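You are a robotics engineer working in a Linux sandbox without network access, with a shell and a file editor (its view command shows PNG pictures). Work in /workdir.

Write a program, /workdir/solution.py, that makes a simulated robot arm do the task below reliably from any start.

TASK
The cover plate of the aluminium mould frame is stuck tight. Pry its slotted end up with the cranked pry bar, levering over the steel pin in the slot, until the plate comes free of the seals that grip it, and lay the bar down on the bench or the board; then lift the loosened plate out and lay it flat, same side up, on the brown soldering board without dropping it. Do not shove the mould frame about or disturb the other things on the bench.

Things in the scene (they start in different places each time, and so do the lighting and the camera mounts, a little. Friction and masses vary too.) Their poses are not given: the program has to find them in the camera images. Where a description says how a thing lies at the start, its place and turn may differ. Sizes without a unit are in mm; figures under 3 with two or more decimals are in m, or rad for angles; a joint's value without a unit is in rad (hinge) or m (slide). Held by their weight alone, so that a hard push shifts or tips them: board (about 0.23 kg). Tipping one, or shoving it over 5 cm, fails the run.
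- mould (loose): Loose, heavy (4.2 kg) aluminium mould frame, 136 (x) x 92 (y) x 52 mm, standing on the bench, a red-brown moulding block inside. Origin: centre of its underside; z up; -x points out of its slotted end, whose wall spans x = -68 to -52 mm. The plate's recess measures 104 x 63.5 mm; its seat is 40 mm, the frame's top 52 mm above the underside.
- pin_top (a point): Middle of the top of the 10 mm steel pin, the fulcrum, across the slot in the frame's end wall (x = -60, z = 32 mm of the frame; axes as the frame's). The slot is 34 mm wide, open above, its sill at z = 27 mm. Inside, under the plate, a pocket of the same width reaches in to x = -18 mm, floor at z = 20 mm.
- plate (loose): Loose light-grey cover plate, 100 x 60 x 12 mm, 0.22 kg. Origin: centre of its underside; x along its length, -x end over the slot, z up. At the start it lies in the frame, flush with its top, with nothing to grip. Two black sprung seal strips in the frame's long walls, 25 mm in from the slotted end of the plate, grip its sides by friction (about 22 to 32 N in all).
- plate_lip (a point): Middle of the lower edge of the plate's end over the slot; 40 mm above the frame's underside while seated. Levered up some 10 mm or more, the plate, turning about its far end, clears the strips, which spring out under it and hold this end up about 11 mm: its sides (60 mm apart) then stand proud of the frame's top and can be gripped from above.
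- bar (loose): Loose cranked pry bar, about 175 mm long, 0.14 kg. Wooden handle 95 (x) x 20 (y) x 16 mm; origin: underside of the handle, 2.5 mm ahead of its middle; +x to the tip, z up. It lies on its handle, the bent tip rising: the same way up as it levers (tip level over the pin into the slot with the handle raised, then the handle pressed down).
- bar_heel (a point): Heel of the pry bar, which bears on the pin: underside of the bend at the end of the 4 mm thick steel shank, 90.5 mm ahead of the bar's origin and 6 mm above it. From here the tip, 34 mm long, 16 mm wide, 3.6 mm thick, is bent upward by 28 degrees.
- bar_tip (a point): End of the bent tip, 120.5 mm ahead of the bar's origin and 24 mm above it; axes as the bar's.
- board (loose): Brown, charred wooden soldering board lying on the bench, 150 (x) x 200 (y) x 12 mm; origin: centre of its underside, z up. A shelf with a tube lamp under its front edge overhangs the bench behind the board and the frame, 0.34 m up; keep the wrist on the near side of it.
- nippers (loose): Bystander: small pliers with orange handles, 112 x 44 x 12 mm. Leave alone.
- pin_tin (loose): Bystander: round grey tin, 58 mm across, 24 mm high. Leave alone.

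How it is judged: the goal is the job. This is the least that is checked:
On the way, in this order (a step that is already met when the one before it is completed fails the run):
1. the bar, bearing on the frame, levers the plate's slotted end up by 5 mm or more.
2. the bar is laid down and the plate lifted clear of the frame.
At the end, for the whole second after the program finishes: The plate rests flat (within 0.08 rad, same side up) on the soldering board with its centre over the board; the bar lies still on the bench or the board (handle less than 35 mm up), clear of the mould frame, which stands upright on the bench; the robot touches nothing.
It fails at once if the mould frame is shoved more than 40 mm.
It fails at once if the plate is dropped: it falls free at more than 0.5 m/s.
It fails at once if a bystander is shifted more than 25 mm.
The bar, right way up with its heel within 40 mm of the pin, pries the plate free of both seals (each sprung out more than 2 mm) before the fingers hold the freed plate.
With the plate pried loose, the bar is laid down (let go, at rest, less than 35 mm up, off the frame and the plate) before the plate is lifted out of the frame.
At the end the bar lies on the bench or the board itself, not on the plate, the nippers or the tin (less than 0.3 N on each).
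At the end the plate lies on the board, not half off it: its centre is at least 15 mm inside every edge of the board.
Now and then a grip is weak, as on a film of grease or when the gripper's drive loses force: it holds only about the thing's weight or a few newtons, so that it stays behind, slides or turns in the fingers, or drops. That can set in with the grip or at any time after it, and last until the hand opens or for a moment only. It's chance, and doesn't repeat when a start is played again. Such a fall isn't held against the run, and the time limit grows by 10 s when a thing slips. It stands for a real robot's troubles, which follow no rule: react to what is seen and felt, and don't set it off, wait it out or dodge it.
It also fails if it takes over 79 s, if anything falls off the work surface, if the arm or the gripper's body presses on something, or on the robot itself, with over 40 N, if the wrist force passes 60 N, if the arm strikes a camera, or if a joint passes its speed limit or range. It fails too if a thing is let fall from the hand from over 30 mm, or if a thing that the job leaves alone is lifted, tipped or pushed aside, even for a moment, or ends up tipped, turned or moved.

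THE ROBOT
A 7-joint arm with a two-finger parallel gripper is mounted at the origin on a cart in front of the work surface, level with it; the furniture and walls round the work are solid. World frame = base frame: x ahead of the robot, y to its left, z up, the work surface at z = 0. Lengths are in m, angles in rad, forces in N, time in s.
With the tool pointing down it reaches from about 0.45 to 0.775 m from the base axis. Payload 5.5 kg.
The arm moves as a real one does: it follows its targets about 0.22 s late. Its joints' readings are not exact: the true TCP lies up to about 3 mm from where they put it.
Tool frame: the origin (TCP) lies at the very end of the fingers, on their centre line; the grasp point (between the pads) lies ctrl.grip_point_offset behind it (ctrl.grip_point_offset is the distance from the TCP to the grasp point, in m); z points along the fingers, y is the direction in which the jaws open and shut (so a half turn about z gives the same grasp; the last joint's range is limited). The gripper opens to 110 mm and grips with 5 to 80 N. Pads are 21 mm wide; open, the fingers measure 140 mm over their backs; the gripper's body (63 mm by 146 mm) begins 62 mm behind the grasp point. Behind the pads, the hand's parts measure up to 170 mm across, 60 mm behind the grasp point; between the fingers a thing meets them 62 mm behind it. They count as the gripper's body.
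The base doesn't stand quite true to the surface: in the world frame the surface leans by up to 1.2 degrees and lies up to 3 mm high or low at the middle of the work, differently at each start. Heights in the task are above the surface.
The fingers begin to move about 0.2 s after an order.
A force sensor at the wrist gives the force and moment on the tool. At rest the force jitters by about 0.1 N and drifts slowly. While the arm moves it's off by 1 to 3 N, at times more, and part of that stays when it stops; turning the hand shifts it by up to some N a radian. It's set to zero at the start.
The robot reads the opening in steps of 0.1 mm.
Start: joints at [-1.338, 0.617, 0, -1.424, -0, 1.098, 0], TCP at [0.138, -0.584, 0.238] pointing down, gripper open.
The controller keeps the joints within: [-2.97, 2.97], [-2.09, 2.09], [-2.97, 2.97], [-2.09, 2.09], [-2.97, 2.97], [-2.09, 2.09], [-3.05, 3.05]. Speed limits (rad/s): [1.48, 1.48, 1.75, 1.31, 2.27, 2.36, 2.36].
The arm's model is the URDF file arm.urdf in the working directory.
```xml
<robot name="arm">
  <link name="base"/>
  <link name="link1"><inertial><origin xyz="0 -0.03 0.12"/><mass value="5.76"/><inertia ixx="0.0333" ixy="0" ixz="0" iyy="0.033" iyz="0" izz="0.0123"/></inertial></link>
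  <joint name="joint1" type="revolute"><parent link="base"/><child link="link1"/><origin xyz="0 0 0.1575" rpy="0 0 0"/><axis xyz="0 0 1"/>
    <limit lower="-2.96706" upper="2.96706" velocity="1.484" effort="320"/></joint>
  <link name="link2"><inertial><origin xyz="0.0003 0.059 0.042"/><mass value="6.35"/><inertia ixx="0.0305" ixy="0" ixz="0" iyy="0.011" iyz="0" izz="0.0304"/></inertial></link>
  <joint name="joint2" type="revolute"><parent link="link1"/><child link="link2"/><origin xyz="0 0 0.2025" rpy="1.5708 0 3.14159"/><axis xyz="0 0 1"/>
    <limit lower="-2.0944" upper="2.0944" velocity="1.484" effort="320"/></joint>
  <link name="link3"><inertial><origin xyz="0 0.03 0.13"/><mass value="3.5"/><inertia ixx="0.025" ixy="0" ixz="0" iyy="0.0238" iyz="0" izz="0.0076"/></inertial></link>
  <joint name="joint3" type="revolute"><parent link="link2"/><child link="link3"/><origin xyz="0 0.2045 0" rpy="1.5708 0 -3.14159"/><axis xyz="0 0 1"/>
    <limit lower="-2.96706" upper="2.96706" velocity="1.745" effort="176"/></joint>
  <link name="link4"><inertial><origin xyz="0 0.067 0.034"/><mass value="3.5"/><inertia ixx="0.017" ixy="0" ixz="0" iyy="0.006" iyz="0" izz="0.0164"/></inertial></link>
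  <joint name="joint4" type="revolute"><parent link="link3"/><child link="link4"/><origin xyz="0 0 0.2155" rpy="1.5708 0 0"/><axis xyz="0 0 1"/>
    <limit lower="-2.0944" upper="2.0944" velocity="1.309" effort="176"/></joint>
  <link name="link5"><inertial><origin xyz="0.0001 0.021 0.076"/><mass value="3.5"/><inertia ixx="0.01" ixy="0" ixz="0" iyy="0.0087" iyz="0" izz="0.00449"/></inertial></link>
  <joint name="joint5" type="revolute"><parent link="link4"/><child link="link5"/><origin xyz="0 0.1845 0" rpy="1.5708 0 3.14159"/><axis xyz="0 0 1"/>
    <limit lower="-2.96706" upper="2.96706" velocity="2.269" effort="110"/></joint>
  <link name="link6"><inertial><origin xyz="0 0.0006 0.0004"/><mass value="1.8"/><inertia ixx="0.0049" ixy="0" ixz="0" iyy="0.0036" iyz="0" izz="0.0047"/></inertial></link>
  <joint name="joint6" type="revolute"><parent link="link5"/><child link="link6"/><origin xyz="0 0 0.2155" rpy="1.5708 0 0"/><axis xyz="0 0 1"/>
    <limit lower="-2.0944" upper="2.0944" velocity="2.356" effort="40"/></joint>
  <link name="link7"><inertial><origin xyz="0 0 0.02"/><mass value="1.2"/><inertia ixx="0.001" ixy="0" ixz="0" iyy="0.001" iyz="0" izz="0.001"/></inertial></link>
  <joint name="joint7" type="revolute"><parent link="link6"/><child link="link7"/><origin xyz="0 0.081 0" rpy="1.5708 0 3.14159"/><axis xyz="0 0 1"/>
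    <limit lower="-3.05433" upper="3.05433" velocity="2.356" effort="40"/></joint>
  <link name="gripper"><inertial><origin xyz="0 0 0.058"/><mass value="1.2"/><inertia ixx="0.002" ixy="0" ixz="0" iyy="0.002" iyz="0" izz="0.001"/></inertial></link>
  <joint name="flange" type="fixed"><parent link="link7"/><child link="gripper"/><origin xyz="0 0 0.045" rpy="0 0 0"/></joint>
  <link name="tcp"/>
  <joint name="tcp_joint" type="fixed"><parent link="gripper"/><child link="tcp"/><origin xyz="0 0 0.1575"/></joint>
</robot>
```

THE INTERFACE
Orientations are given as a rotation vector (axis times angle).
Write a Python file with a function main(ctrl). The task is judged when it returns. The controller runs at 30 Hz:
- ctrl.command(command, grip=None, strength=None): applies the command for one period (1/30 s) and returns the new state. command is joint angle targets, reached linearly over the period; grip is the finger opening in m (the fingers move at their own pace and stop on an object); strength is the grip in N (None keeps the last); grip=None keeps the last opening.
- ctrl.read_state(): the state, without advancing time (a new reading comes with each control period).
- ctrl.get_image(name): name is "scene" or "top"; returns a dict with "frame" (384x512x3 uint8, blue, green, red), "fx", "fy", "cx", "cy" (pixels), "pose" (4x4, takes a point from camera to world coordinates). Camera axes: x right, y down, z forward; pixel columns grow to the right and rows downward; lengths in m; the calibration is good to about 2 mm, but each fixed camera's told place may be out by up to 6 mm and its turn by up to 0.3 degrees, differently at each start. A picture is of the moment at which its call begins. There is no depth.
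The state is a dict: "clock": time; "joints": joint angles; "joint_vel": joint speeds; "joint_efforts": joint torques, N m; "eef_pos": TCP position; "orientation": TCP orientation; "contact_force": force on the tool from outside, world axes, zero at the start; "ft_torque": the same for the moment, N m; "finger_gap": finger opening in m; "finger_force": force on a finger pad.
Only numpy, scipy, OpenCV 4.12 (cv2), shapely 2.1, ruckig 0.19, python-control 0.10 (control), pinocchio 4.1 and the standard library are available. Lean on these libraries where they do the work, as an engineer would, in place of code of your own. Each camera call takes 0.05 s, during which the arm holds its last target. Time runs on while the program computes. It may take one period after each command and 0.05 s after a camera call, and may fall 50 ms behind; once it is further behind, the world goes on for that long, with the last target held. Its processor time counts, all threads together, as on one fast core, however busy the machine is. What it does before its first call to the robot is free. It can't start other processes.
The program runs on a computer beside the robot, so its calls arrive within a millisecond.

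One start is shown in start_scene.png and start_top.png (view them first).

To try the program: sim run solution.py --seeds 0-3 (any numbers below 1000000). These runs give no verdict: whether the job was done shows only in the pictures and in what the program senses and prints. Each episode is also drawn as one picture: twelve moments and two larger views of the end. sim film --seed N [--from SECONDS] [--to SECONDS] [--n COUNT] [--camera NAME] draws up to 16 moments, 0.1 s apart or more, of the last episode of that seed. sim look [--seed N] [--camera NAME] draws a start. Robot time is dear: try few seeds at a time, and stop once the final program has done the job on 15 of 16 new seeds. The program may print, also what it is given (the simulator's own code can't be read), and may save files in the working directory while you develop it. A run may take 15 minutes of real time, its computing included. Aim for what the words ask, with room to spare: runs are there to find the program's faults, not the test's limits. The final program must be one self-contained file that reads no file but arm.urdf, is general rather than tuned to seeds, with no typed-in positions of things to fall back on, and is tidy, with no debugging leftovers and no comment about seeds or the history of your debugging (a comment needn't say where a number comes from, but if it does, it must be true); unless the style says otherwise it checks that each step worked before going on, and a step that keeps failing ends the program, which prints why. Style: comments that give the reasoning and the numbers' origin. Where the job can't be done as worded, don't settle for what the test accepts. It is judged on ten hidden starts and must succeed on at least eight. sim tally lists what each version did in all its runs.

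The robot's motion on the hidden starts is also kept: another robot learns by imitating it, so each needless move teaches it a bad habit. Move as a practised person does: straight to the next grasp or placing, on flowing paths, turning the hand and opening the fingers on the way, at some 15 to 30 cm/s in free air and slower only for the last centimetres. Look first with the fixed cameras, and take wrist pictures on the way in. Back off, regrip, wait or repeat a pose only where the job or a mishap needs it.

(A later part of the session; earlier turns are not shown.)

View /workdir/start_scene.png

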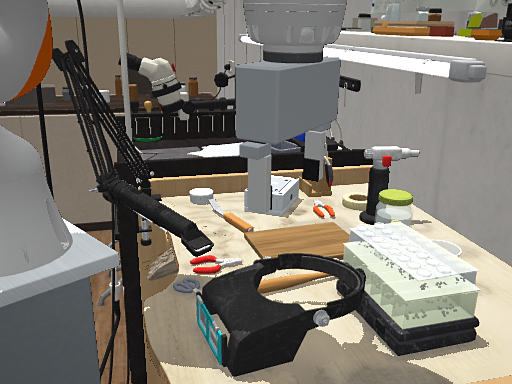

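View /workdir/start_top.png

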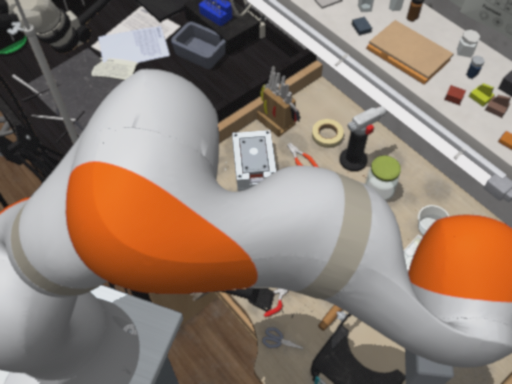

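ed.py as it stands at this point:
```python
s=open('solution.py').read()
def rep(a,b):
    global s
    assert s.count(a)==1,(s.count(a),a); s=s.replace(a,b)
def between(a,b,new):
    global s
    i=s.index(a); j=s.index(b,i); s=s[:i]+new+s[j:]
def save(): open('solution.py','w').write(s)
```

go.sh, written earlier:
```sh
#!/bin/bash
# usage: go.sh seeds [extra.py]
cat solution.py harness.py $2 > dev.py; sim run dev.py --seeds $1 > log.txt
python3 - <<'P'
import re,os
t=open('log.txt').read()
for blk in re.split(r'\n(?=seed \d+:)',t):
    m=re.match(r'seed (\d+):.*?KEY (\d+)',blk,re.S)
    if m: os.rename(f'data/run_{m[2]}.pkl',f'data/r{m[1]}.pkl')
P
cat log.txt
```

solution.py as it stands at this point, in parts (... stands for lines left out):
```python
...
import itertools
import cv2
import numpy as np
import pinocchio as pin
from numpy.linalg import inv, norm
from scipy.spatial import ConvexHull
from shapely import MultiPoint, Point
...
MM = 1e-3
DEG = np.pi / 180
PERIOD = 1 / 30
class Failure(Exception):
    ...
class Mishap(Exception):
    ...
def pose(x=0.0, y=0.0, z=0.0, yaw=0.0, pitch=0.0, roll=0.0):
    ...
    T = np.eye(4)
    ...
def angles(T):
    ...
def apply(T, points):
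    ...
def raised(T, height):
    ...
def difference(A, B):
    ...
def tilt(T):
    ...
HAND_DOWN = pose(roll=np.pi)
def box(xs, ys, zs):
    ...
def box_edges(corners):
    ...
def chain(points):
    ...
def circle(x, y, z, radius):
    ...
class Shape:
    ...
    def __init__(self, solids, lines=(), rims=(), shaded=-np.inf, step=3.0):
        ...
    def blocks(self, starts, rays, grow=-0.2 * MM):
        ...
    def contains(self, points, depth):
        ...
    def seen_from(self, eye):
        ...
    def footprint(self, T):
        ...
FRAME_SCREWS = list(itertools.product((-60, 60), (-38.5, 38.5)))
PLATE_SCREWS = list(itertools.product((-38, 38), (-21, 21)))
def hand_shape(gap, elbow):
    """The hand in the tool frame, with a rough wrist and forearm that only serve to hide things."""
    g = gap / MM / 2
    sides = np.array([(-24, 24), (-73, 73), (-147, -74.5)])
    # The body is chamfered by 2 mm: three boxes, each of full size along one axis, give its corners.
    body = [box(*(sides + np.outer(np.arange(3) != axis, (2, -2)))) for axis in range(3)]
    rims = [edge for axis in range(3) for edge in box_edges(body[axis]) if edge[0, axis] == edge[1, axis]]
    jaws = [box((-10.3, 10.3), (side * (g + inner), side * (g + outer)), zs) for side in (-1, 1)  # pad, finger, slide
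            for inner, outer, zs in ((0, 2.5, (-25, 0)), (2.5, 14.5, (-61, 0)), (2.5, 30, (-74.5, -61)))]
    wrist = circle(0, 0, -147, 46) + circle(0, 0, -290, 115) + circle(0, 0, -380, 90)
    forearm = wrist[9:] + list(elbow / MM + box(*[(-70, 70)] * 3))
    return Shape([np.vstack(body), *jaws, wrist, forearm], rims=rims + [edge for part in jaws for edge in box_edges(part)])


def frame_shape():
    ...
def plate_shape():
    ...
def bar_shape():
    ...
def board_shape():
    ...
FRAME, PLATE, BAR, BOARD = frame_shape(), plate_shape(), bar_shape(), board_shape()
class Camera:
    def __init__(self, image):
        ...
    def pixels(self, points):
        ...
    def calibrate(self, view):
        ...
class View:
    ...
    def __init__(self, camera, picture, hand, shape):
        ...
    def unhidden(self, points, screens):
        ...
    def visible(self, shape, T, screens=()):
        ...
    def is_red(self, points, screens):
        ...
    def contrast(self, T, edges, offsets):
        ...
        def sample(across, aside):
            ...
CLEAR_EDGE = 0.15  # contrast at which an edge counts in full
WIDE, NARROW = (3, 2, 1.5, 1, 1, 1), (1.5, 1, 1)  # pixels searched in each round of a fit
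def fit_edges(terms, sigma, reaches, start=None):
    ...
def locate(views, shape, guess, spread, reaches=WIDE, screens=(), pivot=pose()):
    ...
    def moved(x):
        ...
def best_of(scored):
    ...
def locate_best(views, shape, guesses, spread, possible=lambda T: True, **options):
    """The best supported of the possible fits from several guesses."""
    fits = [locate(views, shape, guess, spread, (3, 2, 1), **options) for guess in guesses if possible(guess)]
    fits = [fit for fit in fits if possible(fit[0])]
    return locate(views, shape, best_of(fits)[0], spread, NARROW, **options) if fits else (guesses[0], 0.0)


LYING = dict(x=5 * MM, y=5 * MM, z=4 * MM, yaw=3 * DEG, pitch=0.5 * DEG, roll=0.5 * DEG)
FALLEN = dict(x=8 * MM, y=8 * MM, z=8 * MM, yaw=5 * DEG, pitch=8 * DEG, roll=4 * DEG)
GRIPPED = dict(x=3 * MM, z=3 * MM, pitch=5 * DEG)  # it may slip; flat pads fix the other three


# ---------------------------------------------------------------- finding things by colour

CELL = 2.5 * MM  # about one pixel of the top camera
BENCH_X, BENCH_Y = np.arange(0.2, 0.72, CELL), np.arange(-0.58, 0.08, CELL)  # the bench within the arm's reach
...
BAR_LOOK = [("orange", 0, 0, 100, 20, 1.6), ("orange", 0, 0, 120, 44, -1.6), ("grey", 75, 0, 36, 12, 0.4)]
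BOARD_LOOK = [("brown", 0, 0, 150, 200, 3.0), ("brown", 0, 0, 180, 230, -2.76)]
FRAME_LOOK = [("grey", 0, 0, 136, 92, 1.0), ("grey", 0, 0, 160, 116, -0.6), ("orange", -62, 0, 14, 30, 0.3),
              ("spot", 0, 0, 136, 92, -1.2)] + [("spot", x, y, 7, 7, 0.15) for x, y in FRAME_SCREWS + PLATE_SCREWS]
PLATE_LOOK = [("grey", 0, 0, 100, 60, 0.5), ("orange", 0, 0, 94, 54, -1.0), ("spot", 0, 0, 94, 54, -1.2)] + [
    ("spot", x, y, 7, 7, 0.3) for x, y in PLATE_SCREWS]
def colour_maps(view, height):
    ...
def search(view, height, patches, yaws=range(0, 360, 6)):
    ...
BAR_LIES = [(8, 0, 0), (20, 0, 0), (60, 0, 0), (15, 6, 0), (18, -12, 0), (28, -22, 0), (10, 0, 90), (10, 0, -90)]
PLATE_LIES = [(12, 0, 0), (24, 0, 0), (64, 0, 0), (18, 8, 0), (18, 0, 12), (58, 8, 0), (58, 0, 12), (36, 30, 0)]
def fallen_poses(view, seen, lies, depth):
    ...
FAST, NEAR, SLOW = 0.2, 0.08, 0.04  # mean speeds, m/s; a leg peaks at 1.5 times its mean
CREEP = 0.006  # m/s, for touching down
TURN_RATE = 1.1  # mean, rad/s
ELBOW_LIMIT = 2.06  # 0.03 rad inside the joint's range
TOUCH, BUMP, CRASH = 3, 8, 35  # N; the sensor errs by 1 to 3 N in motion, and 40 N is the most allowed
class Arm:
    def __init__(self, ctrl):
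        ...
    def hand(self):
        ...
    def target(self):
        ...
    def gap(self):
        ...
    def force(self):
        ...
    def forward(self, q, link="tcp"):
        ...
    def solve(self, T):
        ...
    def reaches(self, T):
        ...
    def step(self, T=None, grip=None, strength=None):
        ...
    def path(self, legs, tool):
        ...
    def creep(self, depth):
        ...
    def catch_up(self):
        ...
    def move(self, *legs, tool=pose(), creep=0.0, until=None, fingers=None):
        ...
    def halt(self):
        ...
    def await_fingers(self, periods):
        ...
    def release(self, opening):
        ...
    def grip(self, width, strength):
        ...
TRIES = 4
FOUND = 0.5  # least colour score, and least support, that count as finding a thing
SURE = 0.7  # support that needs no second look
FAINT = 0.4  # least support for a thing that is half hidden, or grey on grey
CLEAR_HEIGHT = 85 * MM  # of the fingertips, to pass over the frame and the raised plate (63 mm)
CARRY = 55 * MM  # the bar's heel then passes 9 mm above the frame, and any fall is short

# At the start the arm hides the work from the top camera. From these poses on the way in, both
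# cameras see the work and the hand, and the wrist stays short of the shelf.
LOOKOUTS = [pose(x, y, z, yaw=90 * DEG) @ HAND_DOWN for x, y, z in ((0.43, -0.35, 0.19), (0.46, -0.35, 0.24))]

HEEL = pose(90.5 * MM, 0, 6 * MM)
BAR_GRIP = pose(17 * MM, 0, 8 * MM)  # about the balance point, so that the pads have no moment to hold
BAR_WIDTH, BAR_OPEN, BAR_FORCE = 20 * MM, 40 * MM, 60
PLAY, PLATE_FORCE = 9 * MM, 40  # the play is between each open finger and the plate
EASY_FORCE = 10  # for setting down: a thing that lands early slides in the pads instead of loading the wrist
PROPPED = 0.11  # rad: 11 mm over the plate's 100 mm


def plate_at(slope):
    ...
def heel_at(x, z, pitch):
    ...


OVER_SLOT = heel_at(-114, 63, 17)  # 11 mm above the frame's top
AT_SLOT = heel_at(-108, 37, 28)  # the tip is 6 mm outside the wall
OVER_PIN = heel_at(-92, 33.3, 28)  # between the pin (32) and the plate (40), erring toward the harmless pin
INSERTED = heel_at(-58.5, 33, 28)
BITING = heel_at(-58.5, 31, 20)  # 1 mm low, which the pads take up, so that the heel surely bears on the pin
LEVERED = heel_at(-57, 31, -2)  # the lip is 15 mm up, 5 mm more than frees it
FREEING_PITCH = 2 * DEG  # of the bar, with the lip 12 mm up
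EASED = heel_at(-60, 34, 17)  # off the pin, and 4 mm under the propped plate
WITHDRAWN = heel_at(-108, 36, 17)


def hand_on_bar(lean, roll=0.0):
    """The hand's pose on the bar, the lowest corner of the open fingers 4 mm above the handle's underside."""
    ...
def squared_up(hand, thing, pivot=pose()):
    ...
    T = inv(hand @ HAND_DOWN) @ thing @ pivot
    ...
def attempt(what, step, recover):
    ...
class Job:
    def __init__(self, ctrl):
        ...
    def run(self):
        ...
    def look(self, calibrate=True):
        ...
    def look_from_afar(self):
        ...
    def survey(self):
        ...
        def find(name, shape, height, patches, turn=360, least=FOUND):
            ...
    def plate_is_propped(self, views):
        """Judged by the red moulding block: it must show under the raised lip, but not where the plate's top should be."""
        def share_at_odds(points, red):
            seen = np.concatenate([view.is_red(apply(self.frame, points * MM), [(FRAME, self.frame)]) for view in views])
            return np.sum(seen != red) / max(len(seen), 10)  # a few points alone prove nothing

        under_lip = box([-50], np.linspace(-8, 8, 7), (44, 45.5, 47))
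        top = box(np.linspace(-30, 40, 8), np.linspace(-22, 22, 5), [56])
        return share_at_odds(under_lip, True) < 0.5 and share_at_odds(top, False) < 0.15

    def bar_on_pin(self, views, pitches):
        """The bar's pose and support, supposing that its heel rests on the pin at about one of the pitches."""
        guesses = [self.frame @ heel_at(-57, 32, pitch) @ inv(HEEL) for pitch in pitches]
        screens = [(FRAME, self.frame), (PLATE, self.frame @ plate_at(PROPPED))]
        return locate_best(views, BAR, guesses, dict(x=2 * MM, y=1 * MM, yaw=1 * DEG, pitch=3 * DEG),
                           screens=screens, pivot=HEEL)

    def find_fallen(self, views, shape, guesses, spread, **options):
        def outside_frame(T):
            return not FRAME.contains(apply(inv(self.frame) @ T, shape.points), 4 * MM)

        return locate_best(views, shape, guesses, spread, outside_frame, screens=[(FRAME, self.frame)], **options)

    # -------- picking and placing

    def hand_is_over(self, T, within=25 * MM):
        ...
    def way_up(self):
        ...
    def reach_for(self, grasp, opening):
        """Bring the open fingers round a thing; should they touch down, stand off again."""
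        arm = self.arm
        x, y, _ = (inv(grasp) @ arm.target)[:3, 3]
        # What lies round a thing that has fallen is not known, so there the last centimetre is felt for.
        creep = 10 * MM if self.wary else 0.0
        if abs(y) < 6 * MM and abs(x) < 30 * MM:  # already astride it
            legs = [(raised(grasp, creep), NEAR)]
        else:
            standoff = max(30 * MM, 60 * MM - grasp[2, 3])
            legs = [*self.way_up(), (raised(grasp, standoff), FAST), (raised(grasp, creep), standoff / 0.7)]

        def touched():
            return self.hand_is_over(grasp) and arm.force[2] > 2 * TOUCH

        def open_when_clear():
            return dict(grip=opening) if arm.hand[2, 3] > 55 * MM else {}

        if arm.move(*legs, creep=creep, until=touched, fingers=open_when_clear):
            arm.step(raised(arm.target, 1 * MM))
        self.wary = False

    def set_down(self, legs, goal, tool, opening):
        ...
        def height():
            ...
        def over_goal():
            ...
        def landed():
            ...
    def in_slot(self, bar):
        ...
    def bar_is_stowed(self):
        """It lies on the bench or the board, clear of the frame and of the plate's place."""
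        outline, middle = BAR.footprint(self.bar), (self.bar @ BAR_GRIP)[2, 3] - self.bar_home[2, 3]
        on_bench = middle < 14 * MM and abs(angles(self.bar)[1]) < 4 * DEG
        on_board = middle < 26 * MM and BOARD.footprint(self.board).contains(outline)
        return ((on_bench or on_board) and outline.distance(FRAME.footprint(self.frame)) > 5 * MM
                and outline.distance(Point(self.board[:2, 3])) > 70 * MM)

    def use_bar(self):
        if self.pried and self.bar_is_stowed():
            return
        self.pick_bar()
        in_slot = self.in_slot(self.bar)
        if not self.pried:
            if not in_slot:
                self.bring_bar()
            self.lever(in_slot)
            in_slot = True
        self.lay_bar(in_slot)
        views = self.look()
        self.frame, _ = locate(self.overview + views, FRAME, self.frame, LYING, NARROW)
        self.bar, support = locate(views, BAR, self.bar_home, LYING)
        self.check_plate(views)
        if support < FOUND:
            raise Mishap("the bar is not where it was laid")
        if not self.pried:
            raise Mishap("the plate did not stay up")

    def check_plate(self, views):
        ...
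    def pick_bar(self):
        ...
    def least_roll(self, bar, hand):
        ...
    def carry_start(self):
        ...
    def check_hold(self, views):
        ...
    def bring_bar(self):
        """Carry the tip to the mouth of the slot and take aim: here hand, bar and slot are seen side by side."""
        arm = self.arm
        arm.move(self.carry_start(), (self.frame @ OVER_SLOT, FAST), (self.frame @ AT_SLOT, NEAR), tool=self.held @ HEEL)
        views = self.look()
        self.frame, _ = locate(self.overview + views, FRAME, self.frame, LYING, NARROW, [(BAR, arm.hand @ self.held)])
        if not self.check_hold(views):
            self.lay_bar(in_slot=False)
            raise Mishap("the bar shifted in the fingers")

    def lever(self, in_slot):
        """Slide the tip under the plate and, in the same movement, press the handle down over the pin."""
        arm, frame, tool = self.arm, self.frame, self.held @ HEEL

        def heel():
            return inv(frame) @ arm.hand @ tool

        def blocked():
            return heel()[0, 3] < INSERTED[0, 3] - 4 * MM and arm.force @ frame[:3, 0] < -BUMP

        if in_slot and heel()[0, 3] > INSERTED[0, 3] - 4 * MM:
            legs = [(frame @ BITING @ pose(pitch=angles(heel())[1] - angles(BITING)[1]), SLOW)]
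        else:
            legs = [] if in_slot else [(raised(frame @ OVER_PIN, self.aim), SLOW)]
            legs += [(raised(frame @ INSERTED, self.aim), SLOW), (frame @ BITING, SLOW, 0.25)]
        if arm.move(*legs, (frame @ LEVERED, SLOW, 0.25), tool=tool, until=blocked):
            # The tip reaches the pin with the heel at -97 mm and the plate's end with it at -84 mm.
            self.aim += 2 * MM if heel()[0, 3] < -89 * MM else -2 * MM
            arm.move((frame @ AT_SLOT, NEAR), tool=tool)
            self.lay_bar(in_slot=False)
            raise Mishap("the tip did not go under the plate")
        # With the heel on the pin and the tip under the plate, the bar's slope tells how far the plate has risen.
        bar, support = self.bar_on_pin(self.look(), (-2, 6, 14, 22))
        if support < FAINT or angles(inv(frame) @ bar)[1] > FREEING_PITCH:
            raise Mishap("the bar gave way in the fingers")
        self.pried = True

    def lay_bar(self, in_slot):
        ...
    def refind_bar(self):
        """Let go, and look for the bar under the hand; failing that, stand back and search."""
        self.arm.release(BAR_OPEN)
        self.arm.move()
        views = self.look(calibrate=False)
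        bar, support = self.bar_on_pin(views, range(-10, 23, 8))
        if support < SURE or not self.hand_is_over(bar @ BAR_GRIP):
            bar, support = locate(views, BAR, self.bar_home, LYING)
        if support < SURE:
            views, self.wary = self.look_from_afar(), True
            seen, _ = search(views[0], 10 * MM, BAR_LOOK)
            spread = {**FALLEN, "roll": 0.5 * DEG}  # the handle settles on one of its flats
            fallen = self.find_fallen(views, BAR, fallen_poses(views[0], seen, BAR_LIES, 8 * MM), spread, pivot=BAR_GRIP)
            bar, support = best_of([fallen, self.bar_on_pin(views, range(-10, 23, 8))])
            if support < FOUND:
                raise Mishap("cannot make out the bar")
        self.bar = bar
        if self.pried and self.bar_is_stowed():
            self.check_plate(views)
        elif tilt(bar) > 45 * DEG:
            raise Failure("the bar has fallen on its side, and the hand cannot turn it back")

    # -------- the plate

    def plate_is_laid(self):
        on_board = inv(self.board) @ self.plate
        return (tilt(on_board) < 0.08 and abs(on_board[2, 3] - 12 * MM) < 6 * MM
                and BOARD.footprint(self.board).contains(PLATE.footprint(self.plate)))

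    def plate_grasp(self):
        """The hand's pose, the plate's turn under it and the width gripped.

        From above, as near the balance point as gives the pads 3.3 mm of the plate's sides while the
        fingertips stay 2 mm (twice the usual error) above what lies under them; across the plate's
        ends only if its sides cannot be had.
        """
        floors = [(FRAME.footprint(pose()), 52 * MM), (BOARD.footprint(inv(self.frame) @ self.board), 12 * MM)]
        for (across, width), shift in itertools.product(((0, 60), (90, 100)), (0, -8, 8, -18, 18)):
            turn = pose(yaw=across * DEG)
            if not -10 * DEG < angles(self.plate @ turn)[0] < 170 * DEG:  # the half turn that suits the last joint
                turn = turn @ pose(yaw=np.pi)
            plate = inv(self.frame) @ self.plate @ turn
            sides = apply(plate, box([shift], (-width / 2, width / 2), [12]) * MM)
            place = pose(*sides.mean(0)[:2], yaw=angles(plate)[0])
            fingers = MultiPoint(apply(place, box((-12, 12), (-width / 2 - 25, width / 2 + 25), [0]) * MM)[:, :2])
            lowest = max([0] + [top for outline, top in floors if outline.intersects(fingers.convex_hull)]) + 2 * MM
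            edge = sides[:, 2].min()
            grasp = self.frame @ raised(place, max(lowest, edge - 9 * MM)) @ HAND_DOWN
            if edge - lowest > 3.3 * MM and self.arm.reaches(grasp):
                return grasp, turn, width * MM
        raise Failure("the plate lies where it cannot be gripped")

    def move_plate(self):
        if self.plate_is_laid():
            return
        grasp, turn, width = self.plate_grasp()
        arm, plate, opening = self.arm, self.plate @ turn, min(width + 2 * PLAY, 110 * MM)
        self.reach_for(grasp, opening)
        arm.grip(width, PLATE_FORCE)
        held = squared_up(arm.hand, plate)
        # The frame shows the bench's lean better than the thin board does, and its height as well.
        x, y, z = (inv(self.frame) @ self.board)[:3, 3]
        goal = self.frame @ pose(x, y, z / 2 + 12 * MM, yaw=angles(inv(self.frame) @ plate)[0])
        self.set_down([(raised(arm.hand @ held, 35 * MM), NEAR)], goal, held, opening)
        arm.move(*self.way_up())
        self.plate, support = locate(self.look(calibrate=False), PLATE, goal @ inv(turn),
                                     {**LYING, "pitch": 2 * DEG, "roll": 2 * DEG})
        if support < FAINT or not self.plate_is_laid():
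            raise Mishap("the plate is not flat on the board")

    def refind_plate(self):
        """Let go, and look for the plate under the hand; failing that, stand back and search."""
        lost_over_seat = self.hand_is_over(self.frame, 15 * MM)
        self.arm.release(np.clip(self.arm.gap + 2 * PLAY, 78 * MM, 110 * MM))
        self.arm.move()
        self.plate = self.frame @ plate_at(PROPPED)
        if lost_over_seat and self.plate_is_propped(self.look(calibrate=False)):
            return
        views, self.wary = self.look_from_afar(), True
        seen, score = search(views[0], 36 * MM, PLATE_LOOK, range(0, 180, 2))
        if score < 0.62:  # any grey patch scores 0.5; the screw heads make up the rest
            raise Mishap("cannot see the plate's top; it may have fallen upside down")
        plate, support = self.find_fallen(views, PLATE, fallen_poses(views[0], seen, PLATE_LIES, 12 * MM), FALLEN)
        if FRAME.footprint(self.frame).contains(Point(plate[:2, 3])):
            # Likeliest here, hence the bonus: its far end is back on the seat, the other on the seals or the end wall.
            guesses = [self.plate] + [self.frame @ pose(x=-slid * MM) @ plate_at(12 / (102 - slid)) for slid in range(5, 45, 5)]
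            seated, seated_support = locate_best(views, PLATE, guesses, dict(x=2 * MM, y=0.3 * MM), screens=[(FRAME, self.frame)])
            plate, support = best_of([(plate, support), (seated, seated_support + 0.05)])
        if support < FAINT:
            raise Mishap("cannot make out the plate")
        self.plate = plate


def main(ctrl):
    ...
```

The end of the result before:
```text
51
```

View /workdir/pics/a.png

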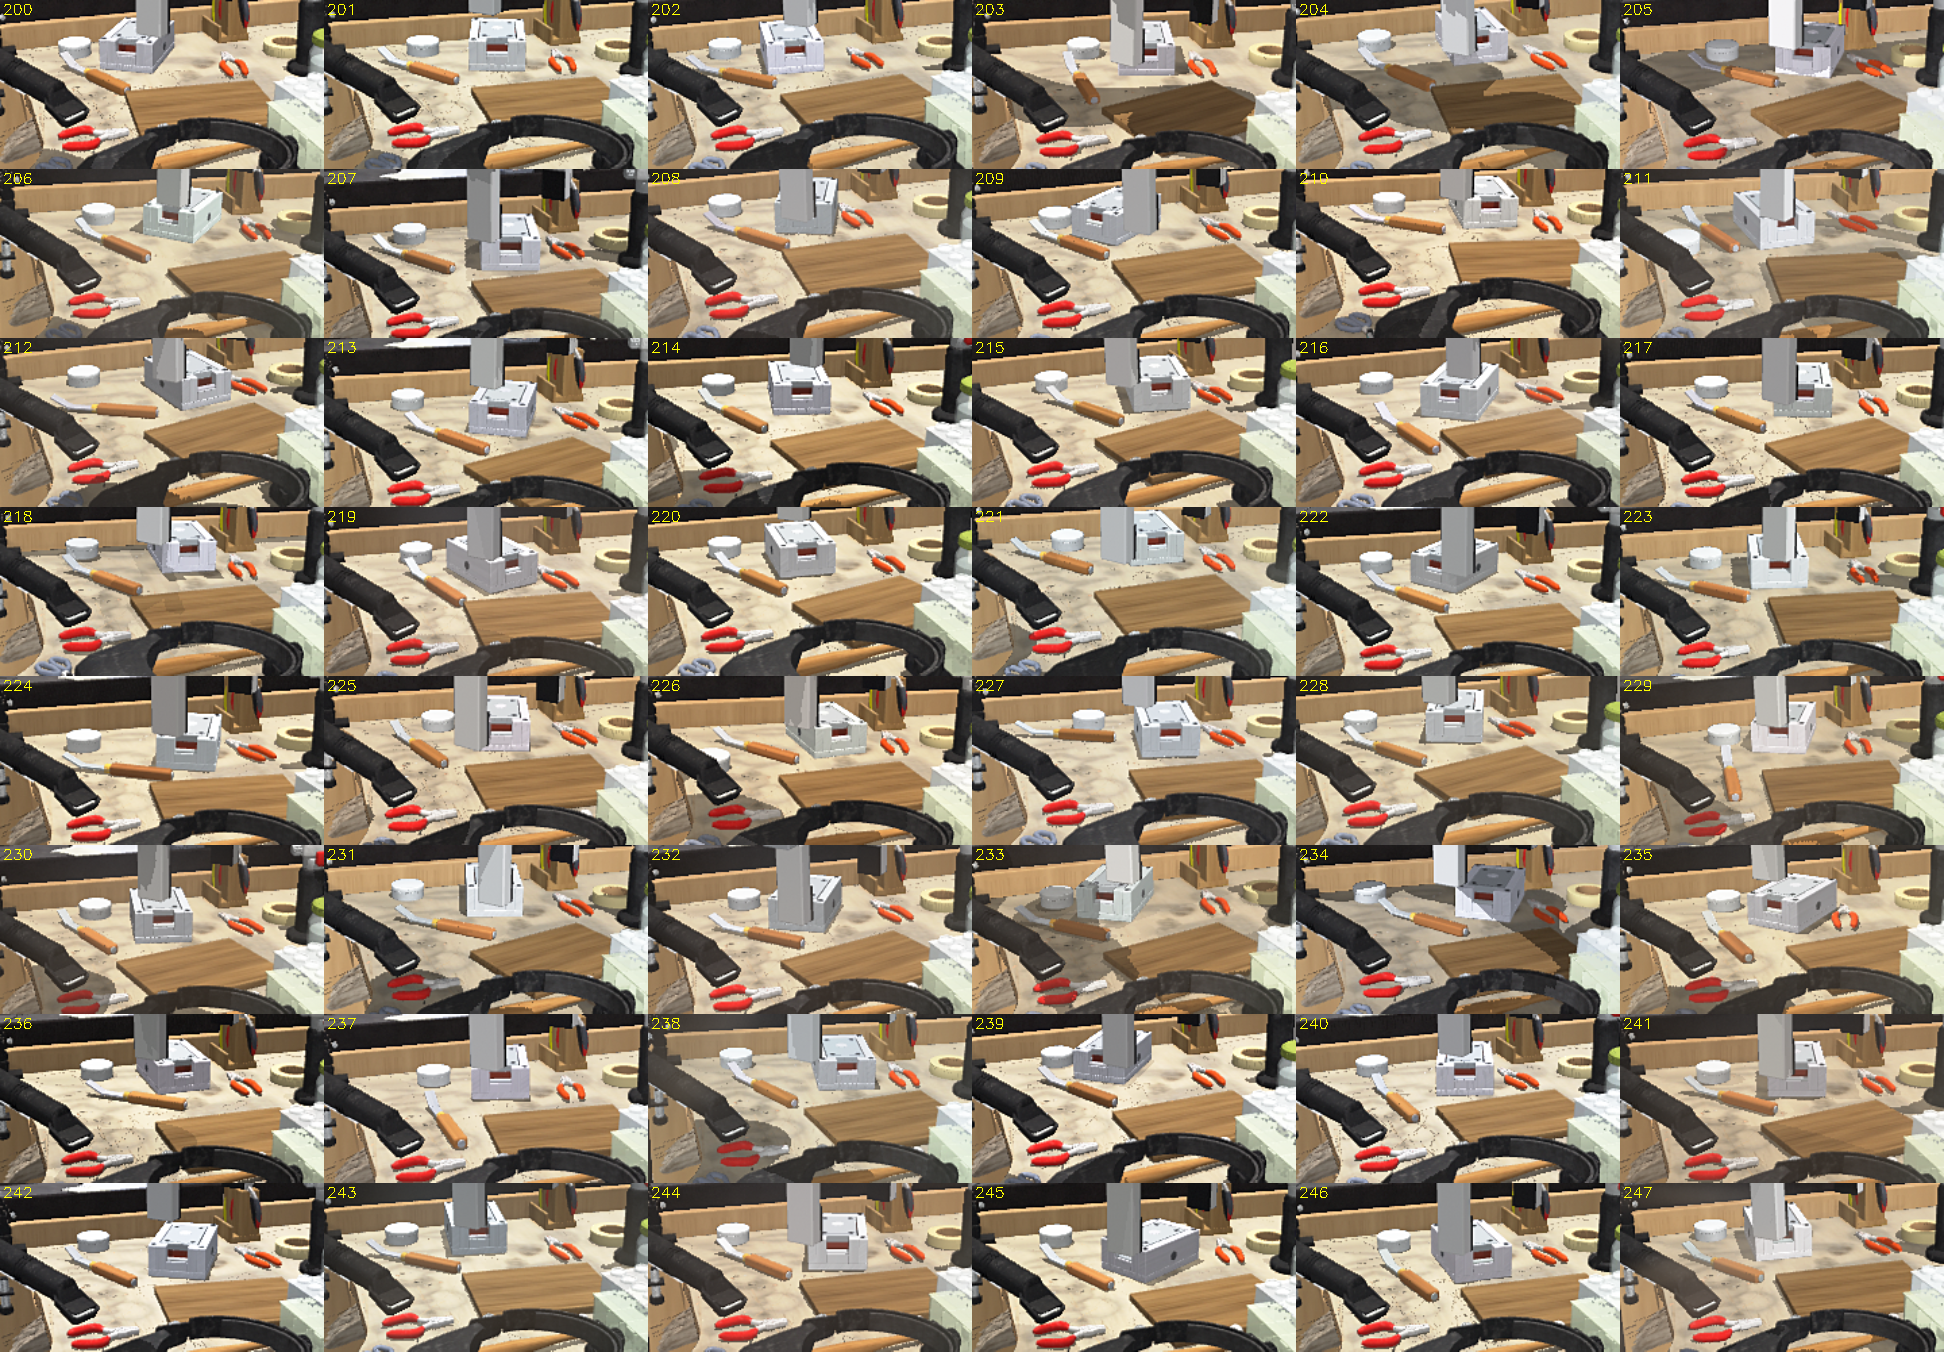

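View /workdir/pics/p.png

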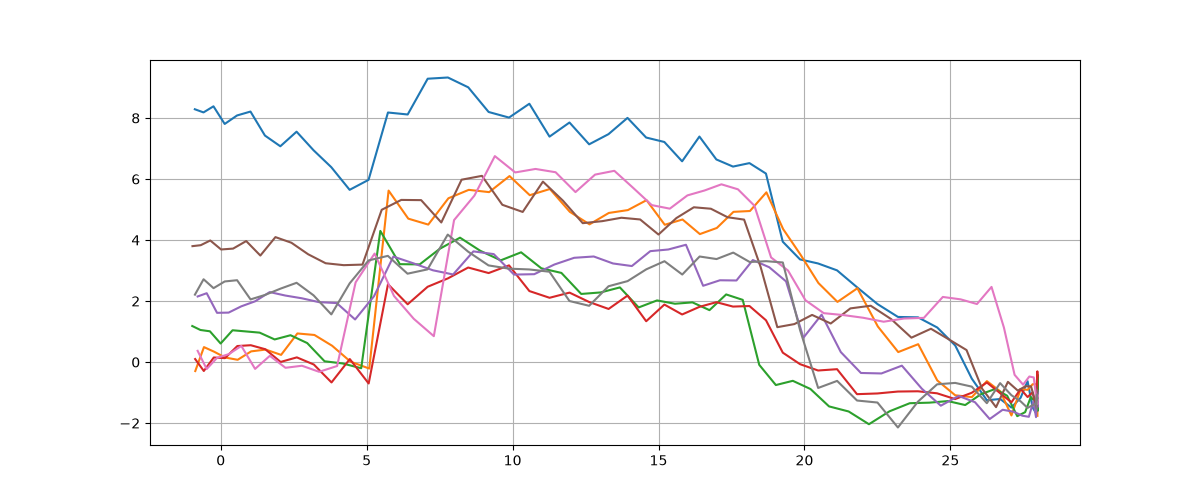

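```bash
cd /workdir; python3 - <<'E'
from ed import *
rep("LEVERED = heel_at(-57, 31, -2)  # the lip is 15 mm up, 5 mm more than frees it","LEVERED = heel_at(-57, 31, -0.5)  # the lip is 14 mm up (10 mm frees it); the handle would just clear the tin")
rep("FREEING_PITCH = 2 * DEG  # of the bar, with the lip 12 mm up","FREEING_PITCH = 3 * DEG  # of the bar, with the lip nearly 12 mm up")
rep("(-2, 6, 14, 22)","(0, 7, 14, 21)")
rep("BAR_WIDTH, BAR_OPEN, BAR_FORCE = 20 * MM, 40 * MM, 60","BAR_WIDTH, BAR_OPEN, BAR_FORCE = 20 * MM, 34 * MM, 60  # a narrow opening, as the tin may stand close by")
rep('''        x, y, _ = (inv(grasp) @ arm.target)[:3, 3]
''','')
rep("if abs(y) < 6 * MM and abs(x) < 30 * MM:  # already astride it","if (np.abs((inv(grasp) @ arm.target)[:3, 3]) / MM < (30, 6, 60)).all():  # already astride it")
between("    def plate_is_laid","    def plate_grasp",'''    def board_top(self):
        """The middle of the board's top, with the frame's axes: the frame shows the bench's lean better
        than the thin board does. The height is the mean of what the two show."""
        x, y, z = (inv(self.frame) @ self.board)[:3, 3]
        return self.frame @ pose(x, y, z / 2 + 12 * MM)

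    def plate_is_laid(self):
        on_board = inv(self.board_top()) @ self.plate
        return (tilt(on_board) < 0.08 and abs(on_board[2, 3]) < 6 * MM
                and BOARD.footprint(self.board).contains(PLATE.footprint(self.plate)))

''')
between("        # The frame shows the bench's lean better than the thin board does, and","        self.set_down([(raised(arm.hand @ held",'''        goal = self.board_top() @ pose(yaw=angles(inv(self.frame) @ plate)[0])
''')
rep('''    return Shape([np.vstack(body), *jaws, wrist, forearm], rims=rims + [edge for part in jaws for edge in box_edges(part)])''',
'''    rims += [edge for part in jaws for edge in box_edges(part)]
    return Shape([np.vstack(body), *jaws, wrist, forearm], rims=rims)''')
between('''        """Judged by the red moulding block''',"            return np.sum(seen != red)",'''        """The red moulding block must show under the raised lip, but not where the plate's top should be."""
        def share_at_odds(points, red):
            points = apply(self.frame, points * MM)
            seen = np.concatenate([view.is_red(points, [(FRAME, self.frame)]) for view in views])
''')
rep("(self.frame @ AT_SLOT, NEAR), tool=self.held @ HEEL)","(self.frame @ AT_SLOT, NEAR),\n                 tool=self.held @ HEEL)")
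rep('''            fallen = self.find_fallen(views, BAR, fallen_poses(views[0], seen, BAR_LIES, 8 * MM), spread, pivot=BAR_GRIP)''','''            guesses = fallen_poses(views[0], seen, BAR_LIES, 8 * MM)
            fallen = self.find_fallen(views, BAR, guesses, spread, pivot=BAR_GRIP)''')
between("            guesses = [self.plate] + [","            plate, support = best_of([(plate",'''            slid = [self.frame @ pose(x=-s * MM) @ plate_at(12 / (102 - s)) for s in range(5, 45, 5)]
            seated, seated_support = locate_best(views, PLATE, [self.plate, *slid], dict(x=2 * MM, y=0.3 * MM),
                                                 screens=[(FRAME, self.frame)])
''')
rep('''    def find_fallen(self, views, shape, guesses, spread, **options):
''','''    def find_fallen(self, views, shape, guesses, spread, **options):
        """The best fit that does not put the thing inside the frame's metal."""
''')
rep('''    def use_bar(self):
''','''    def use_bar(self):
        """Pick the bar up, pry, and lay it down, leaving out what an earlier try has already done."""
''')
rep("LYING = dict(","# Priors for locate(): what is free to change, and by about how much.\nLYING = dict(")
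save()
E
awk 'length>120{print FILENAME": "FNR" "length}' solution.py; ./go.sh 211,226,227,229,245 | grep -v "drawn\|search\|KEY\| frame (.*\| board ("; cat faults.py > f1.py; cat >> f1.py <<'E'
PLAN={7:[(3,.72,.3,.063)],4:[(3,.4,.3,.063)]}
_init=Job.__init__
def _i(self,c): _init(self,c); self.aim=.0048
Job.__init__=_i
E
./go.sh 4,7 f1.py | grep -v "drawn\|search\|KEY\| frame (.*\| board ("
```

```text
seed 211: ran (19.44 s, 0.24 s of it while the program computed)
  peaks (forces smoothed over 0.04 s; joint_speed as a share of its limit): {'wrist_N': 18.15, 'joint_speed': 0.58}
  printed:
    2.2 bar (390.7 -155.0 -2.8 | 78.5 -0.0 0.1) d(3.1 -2.7 -2.8 | 0.5 -0.0 0.1) sup 0.87
    6.5 bar (408.0 -354.8 73.2 | 66.9 26.6 0.3) d(-1.5 0.0 1.6 | 0.0 -0.8 0.0) sup 0.90
    9.2 best bar (427.4 -312.6 23.3 | 67.4 -0.8 0.2) d(3.5 -1.2 -1.6 | 0.9 -1.0 -0.0) sup 0.94
    12.1 halt at (394.5 -136.9 2.0 | 78.5 0.8 -178.9) F [-1.2 -1.1  6.5] h 2.1
    12.5 bar (393.1 -153.0 -2.5 | 78.3 0.0 0.1) d(2.4 -2.0 0.3 | -0.2 0.0 0.0) sup 0.94
    16.8 halt at (427.2 -385.4 16.7 | 66.6 -6.2 -179.8) F [-1.   0.8  3.8] h -0.1
    18.0 plate (426.6 -387.4 8.2 | 65.5 0.1 0.9) d(-1.7 -0.3 -0.0 | -1.1 0.0 0.7) sup 0.79
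    Done: the plate lies on the board and the bar is laid down.
    DIPS 0 [] []
seed 226: ran (19.55 s, 0.25 s of it while the program computed)
  peaks (forces smoothed over 0.04 s; joint_speed as a share of its limit): {'wrist_N': 17.52, 'joint_speed': 0.62}
  printed:
    2.2 bar (420.3 -178.5 1.1 | 99.3 -0.0 0.2) d(-1.1 -0.1 1.1 | -2.7 -0.0 0.2) sup 0.83
    6.4 bar (461.6 -360.9 74.8 | 67.3 27.5 0.6) d(0.6 0.0 -0.1 | 0.0 -0.7 -0.0) sup 0.76
    9.1 best bar (482.2 -319.8 25.9 | 67.6 0.2 0.5) d(3.4 -1.2 -1.4 | 0.7 -0.9 -0.0) sup 0.89
    12.2 halt at (417.7 -162.3 5.5 | 99.3 0.7 -179.8) F [-0.6 -0.7  3.3] h 0.4
    12.7 bar (421.5 -177.3 0.5 | 99.3 -0.2 0.3) d(1.0 -1.4 -0.6 | -0.0 -0.2 0.1) sup 0.94
    16.9 halt at (422.6 -370.7 21.2 | 66.9 -5.4 -179.2) F [-1.5  0.6  8.1] h 0.7
    18.1 plate (422.2 -373.6 12.3 | 67.8 0.3 1.4) d(-2.3 -0.8 0.5 | 0.8 -0.6 0.6) sup 0.74
    Done: the plate lies on the board and the bar is laid down.
    DIPS 0 [] []
seed 227: ran (20.74 s, 0.24 s of it while the program computed)
  peaks (forces smoothed over 0.04 s; joint_speed as a share of its limit): {'wrist_N': 18.58, 'joint_speed': 0.58}
  printed:
    2.2 bar (437.9 -121.9 1.8 | 124.2 -0.5 0.2) d(1.7 1.4 1.8 | -1.8 -0.5 0.2) sup 0.84
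    6.9 bar (399.6 -372.1 73.0 | 49.9 26.0 0.4) d(0.2 0.0 0.7 | 0.0 -1.1 0.0) sup 0.82
    9.5 best bar (431.4 -337.0 23.6 | 49.6 -1.3 0.2) d(3.3 -0.6 -1.7 | 0.1 -1.1 -0.0) sup 0.78
    12.9 halt at (428.4 -108.0 6.0 | 124.2 0.6 -179.8) F [-2.6 -0.2 13.7] h 1.0
    13.3 bar (438.4 -122.3 2.6 | 123.6 -0.7 0.3) d(-0.6 -0.3 0.8 | -0.6 -0.2 0.1) sup 0.76
    18.1 halt at (421.1 -404.3 18.5 | 49.5 -6.8 -179.6) F [-1.4  0.6  8.6] h 0.2
    19.3 plate (421.3 -405.5 8.8 | 49.4 -0.4 -1.9) d(-0.5 -1.0 -0.8 | -0.2 0.1 -2.3) sup 0.59
    Done: the plate lies on the board and the bar is laid down.
    DIPS 0 [] []
seed 229: ran (18.65 s, 0.25 s of it while the program computed)
  peaks (forces smoothed over 0.04 s; joint_speed as a share of its limit): {'wrist_N': 16.03, 'joint_speed': 0.64}
  printed:
    2.2 bar (338.4 -247.6 -2.9 | 52.7 0.4 -0.1) d(3.9 -1.4 -2.9 | -1.3 0.4 -0.1) sup 0.83
    5.8 bar (380.5 -271.6 76.1 | 34.3 27.0 0.8) d(-1.5 -0.0 2.1 | 0.0 -0.8 0.0) sup 0.77
    8.4 best bar (417.2 -247.6 25.4 | 33.7 0.3 0.9) d(-0.6 -0.3 -0.5 | -0.0 -0.3 0.0) sup 0.87
    10.8 halt at (349.7 -232.9 1.8 | 52.7 1.2 -179.1) F [-1.2 -0.7  5.5] h 2.5
    11.2 bar (340.7 -245.8 -2.5 | 52.6 0.3 -0.3) d(2.8 -0.7 0.3 | -0.1 -0.0 -0.1) sup 0.90
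    16.0 halt at (430.4 -373.0 18.4 | 33.5 -5.6 -178.8) F [-2.1  1.1  8.9] h 0.1
    17.2 plate (429.9 -373.9 9.1 | 33.0 0.4 1.2) d(-0.4 -0.6 -0.5 | -0.6 -0.3 0.1) sup 0.81
    Done: the plate lies on the board and the bar is laid down.
    DIPS 0 [] []
seed 245: ran (20.17 s, 0.23 s of it while the program computed)
  peaks (forces smoothed over 0.04 s; joint_speed as a share of its limit): {'wrist_N': 17.83, 'joint_speed': 0.71}
  printed:
    2.2 bar (376.3 -210.6 -0.6 | 88.1 0.0 0.1) d(-0.6 -1.3 -0.6 | -1.9 0.0 0.1) sup 0.71
    6.6 bar (302.2 -244.0 70.8 | 4.7 27.9 -0.2) d(0.5 0.0 -1.9 | 0.0 0.3 0.0) sup 0.81
    9.2 best bar (349.5 -241.0 24.0 | 4.6 -0.1 -0.5) d(2.9 0.4 -1.0 | -0.3 -0.7 0.0) sup 0.76
    12.4 halt at (376.9 -194.2 7.8 | 88.1 -0.3 -179.9) F [-2.6  1.3 17.7] h 2.4
    12.8 bar (376.2 -208.6 -2.8 | 88.5 0.1 0.2) d(2.0 0.2 -2.2 | 0.5 0.1 0.1) sup 0.96
    17.5 halt at (438.7 -411.5 19.5 | 4.8 -5.6 179.9) F [-1.1  0.3  5. ] h 1.3
    18.8 plate (438.9 -412.4 11.0 | 4.4 0.8 -1.3) d(0.5 -0.9 1.5 | -0.3 0.1 -1.1) sup 0.71
    Done: the plate lies on the board and the bar is laid down.
    DIPS 8 [(9.5, 34), (9.5, 13), (9.6, 10), (9.6, 9), (9.6, 9), (9.7, 9)] [(9.7, 9)]
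5 run
seed 4: ran (34.75 s, 0.45 s of it while the program computed)
  peaks (forces smoothed over 0.04 s; joint_speed as a share of its limit): {'wrist_N': 15.14, 'joint_speed': 0.73}
  printed:
    2.2 bar (395.2 -190.9 1.2 | 92.3 0.3 0.2) d(1.6 -0.2 1.2 | 2.3 0.3 0.2) sup 0.86
    6.6 bar (334.7 -226.1 77.9 | 18.9 27.6 0.1) d(-0.5 0.0 1.4 | 0.0 -0.4 0.0) sup 0.78
    7.4 halt at (376.0 -212.8 73.9 | 18.8 29.7 -179.9) F [-9.9 -3.4  0.9] 
    10.7 halt at (394.4 -173.4 5.3 | 92.3 0.6 -179.8) F [-0.4 -1.2  3.6] h 1.6
    prying with the bar: the tip did not go under the plate
    11.5 best bar (379.5 -209.3 66.2 | 17.2 24.1 -0.6) d(11.4 2.3 49.9 | -1.7 32.8 -0.9) sup 0.14
    11.5 bar (396.4 -190.4 2.3 | 92.0 0.2 0.3) d(0.5 -1.2 1.0 | -0.3 -0.1 0.1) sup 0.97
    14.3 bar (334.3 -227.0 80.8 | 19.0 28.0 0.1) d(-0.3 0.0 0.5 | 0.0 -0.7 -0.0) sup 0.77
    16.9 best bar (376.0 -214.0 31.4 | 18.9 1.1 -0.0) d(0.4 -0.4 -0.5 | -0.1 -0.3 0.0) sup 0.84
    20.0 halt at (394.5 -173.6 6.6 | 92.3 0.9 -179.8) F [-0.4 -1.2  3.4] h 2.0
    20.4 bar (396.3 -190.6 2.3 | 92.1 0.2 0.3) d(0.3 -1.1 1.1 | -0.2 -0.0 0.1) sup 0.97
    moving the plate: it slipped out of the pads
    25.7 best plate (519.3 -163.6 49.5 | 19.8 4.3 3.1) d(-36.1 -1.5 49.5 | 1.8 4.3 3.1) sup 0.59
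    25.7 best plate (520.1 -164.0 46.5 | 19.0 7.7 0.1) d(4.1 -0.1 -0.0 | 0.0 0.0 0.0) sup 0.65
    32.1 halt at (416.2 -381.9 23.4 | 19.0 -4.9 -179.9) F [-2.5  0.7  7.2] h 0.7
    33.4 plate (422.4 -381.1 15.3 | 18.7 1.3 -0.7) d(-1.4 -1.2 1.3 | -0.3 -0.1 -0.8) sup 0.77
    Done: the plate lies on the board and the bar is laid down.
    DIPS 11 [(23.2, 0), (23.2, 0), (23.3, 0), (23.3, 0), (23.3, 0), (23.4, 0)] [(23.5, 0)]
seed 7: ran (42.04 s, 0.74 s of it while the program computed)
  peaks (forces smoothed over 0.04 s; joint_speed as a share of its limit): {'wrist_N': 18.92, 'joint_speed': 0.73}
  printed:
    2.2 bar (403.8 -204.1 -0.1 | 91.8 -0.7 0.1) d(0.9 -1.3 -0.1 | 1.8 -0.7 0.1) sup 0.71
    6.3 bar (386.0 -264.3 73.4 | 39.3 26.4 0.3) d(-0.3 0.0 -0.5 | 0.0 -0.6 -0.0) sup 0.80
    7.1 halt at (418.6 -239.0 70.6 | 39.2 27.9 -179.4) F [-8.  -6.3  0.8] 
    10.4 halt at (403.3 -186.9 4.2 | 91.8 -0.1 -179.9) F [-1.2 -1.3  7. ] h -0.2
    prying with the bar: the tip did not go under the plate
    11.2 best bar (426.4 -234.6 64.2 | 39.7 24.0 0.8) d(12.9 -1.4 52.6 | 0.6 34.8 0.3) sup 0.24
    11.2 bar (405.9 -203.2 -0.6 | 91.8 -0.9 0.2) d(0.9 -2.0 -0.5 | 0.0 -0.2 0.1) sup 0.83
    13.8 bar (387.0 -264.4 73.6 | 39.4 25.7 0.7) d(0.3 -0.0 0.3 | 0.0 -0.8 0.0) sup 0.84
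    16.5 best bar (422.9 -235.2 24.9 | 38.8 -1.6 0.6) d(2.2 0.1 -1.6 | -0.1 -1.0 0.0) sup 0.80
    19.6 halt at (403.3 -187.5 3.7 | 91.8 0.1 -179.9) F [-0.8 -0.7  4.2] h 0.1
    20.1 bar (405.8 -204.0 -0.9 | 91.6 -0.9 0.2) d(0.1 -2.0 -0.8 | -0.1 -0.2 0.1) sup 0.85
    moving the plate: it slipped out of the pads
    25.0 best plate (525.8 -168.2 54.3 | 39.6 -3.2 -0.7) d(-39.7 11.9 54.3 | 1.6 -3.2 -0.7) sup 0.67
    25.0 best plate (536.9 -143.5 47.1 | 39.1 5.6 0.7) d(0.7 -0.4 0.0 | 0.0 0.0 -0.0) sup 0.35
    31.3 halt at (411.4 -398.1 12.5 | 39.6 1.9 -179.3) F [-2.   1.3 11.7] h 1.5
    32.5 plate (410.7 -399.7 9.6 | 39.5 -3.0 -3.4) d(-1.9 -0.8 1.0 | -0.0 -2.3 -4.1) sup 0.57
    moving the plate: the plate is not flat on the board
    34.2 best plate (411.5 -399.8 9.9 | -140.3 1.6 6.9) d(-4.5 2.0 9.9 | 179.7 1.6 6.9) sup 0.69
    39.4 halt at (411.6 -398.0 11.5 | 39.7 0.2 -179.3) F [-1.2 -0.   6.1] h 1.4
    40.6 plate (412.3 -398.5 7.5 | -140.5 1.8 1.9) d(0.0 0.9 -1.0 | -0.1 1.2 2.6) sup 0.58
    Done: the plate lies on the board and the bar is laid down.
    DIPS 11 [(22.9, 0), (22.9, 0), (22.9, 0), (23.0, 0), (23.0, 0), (23.0, 0)] [(23.2, 0)]
2 run
```

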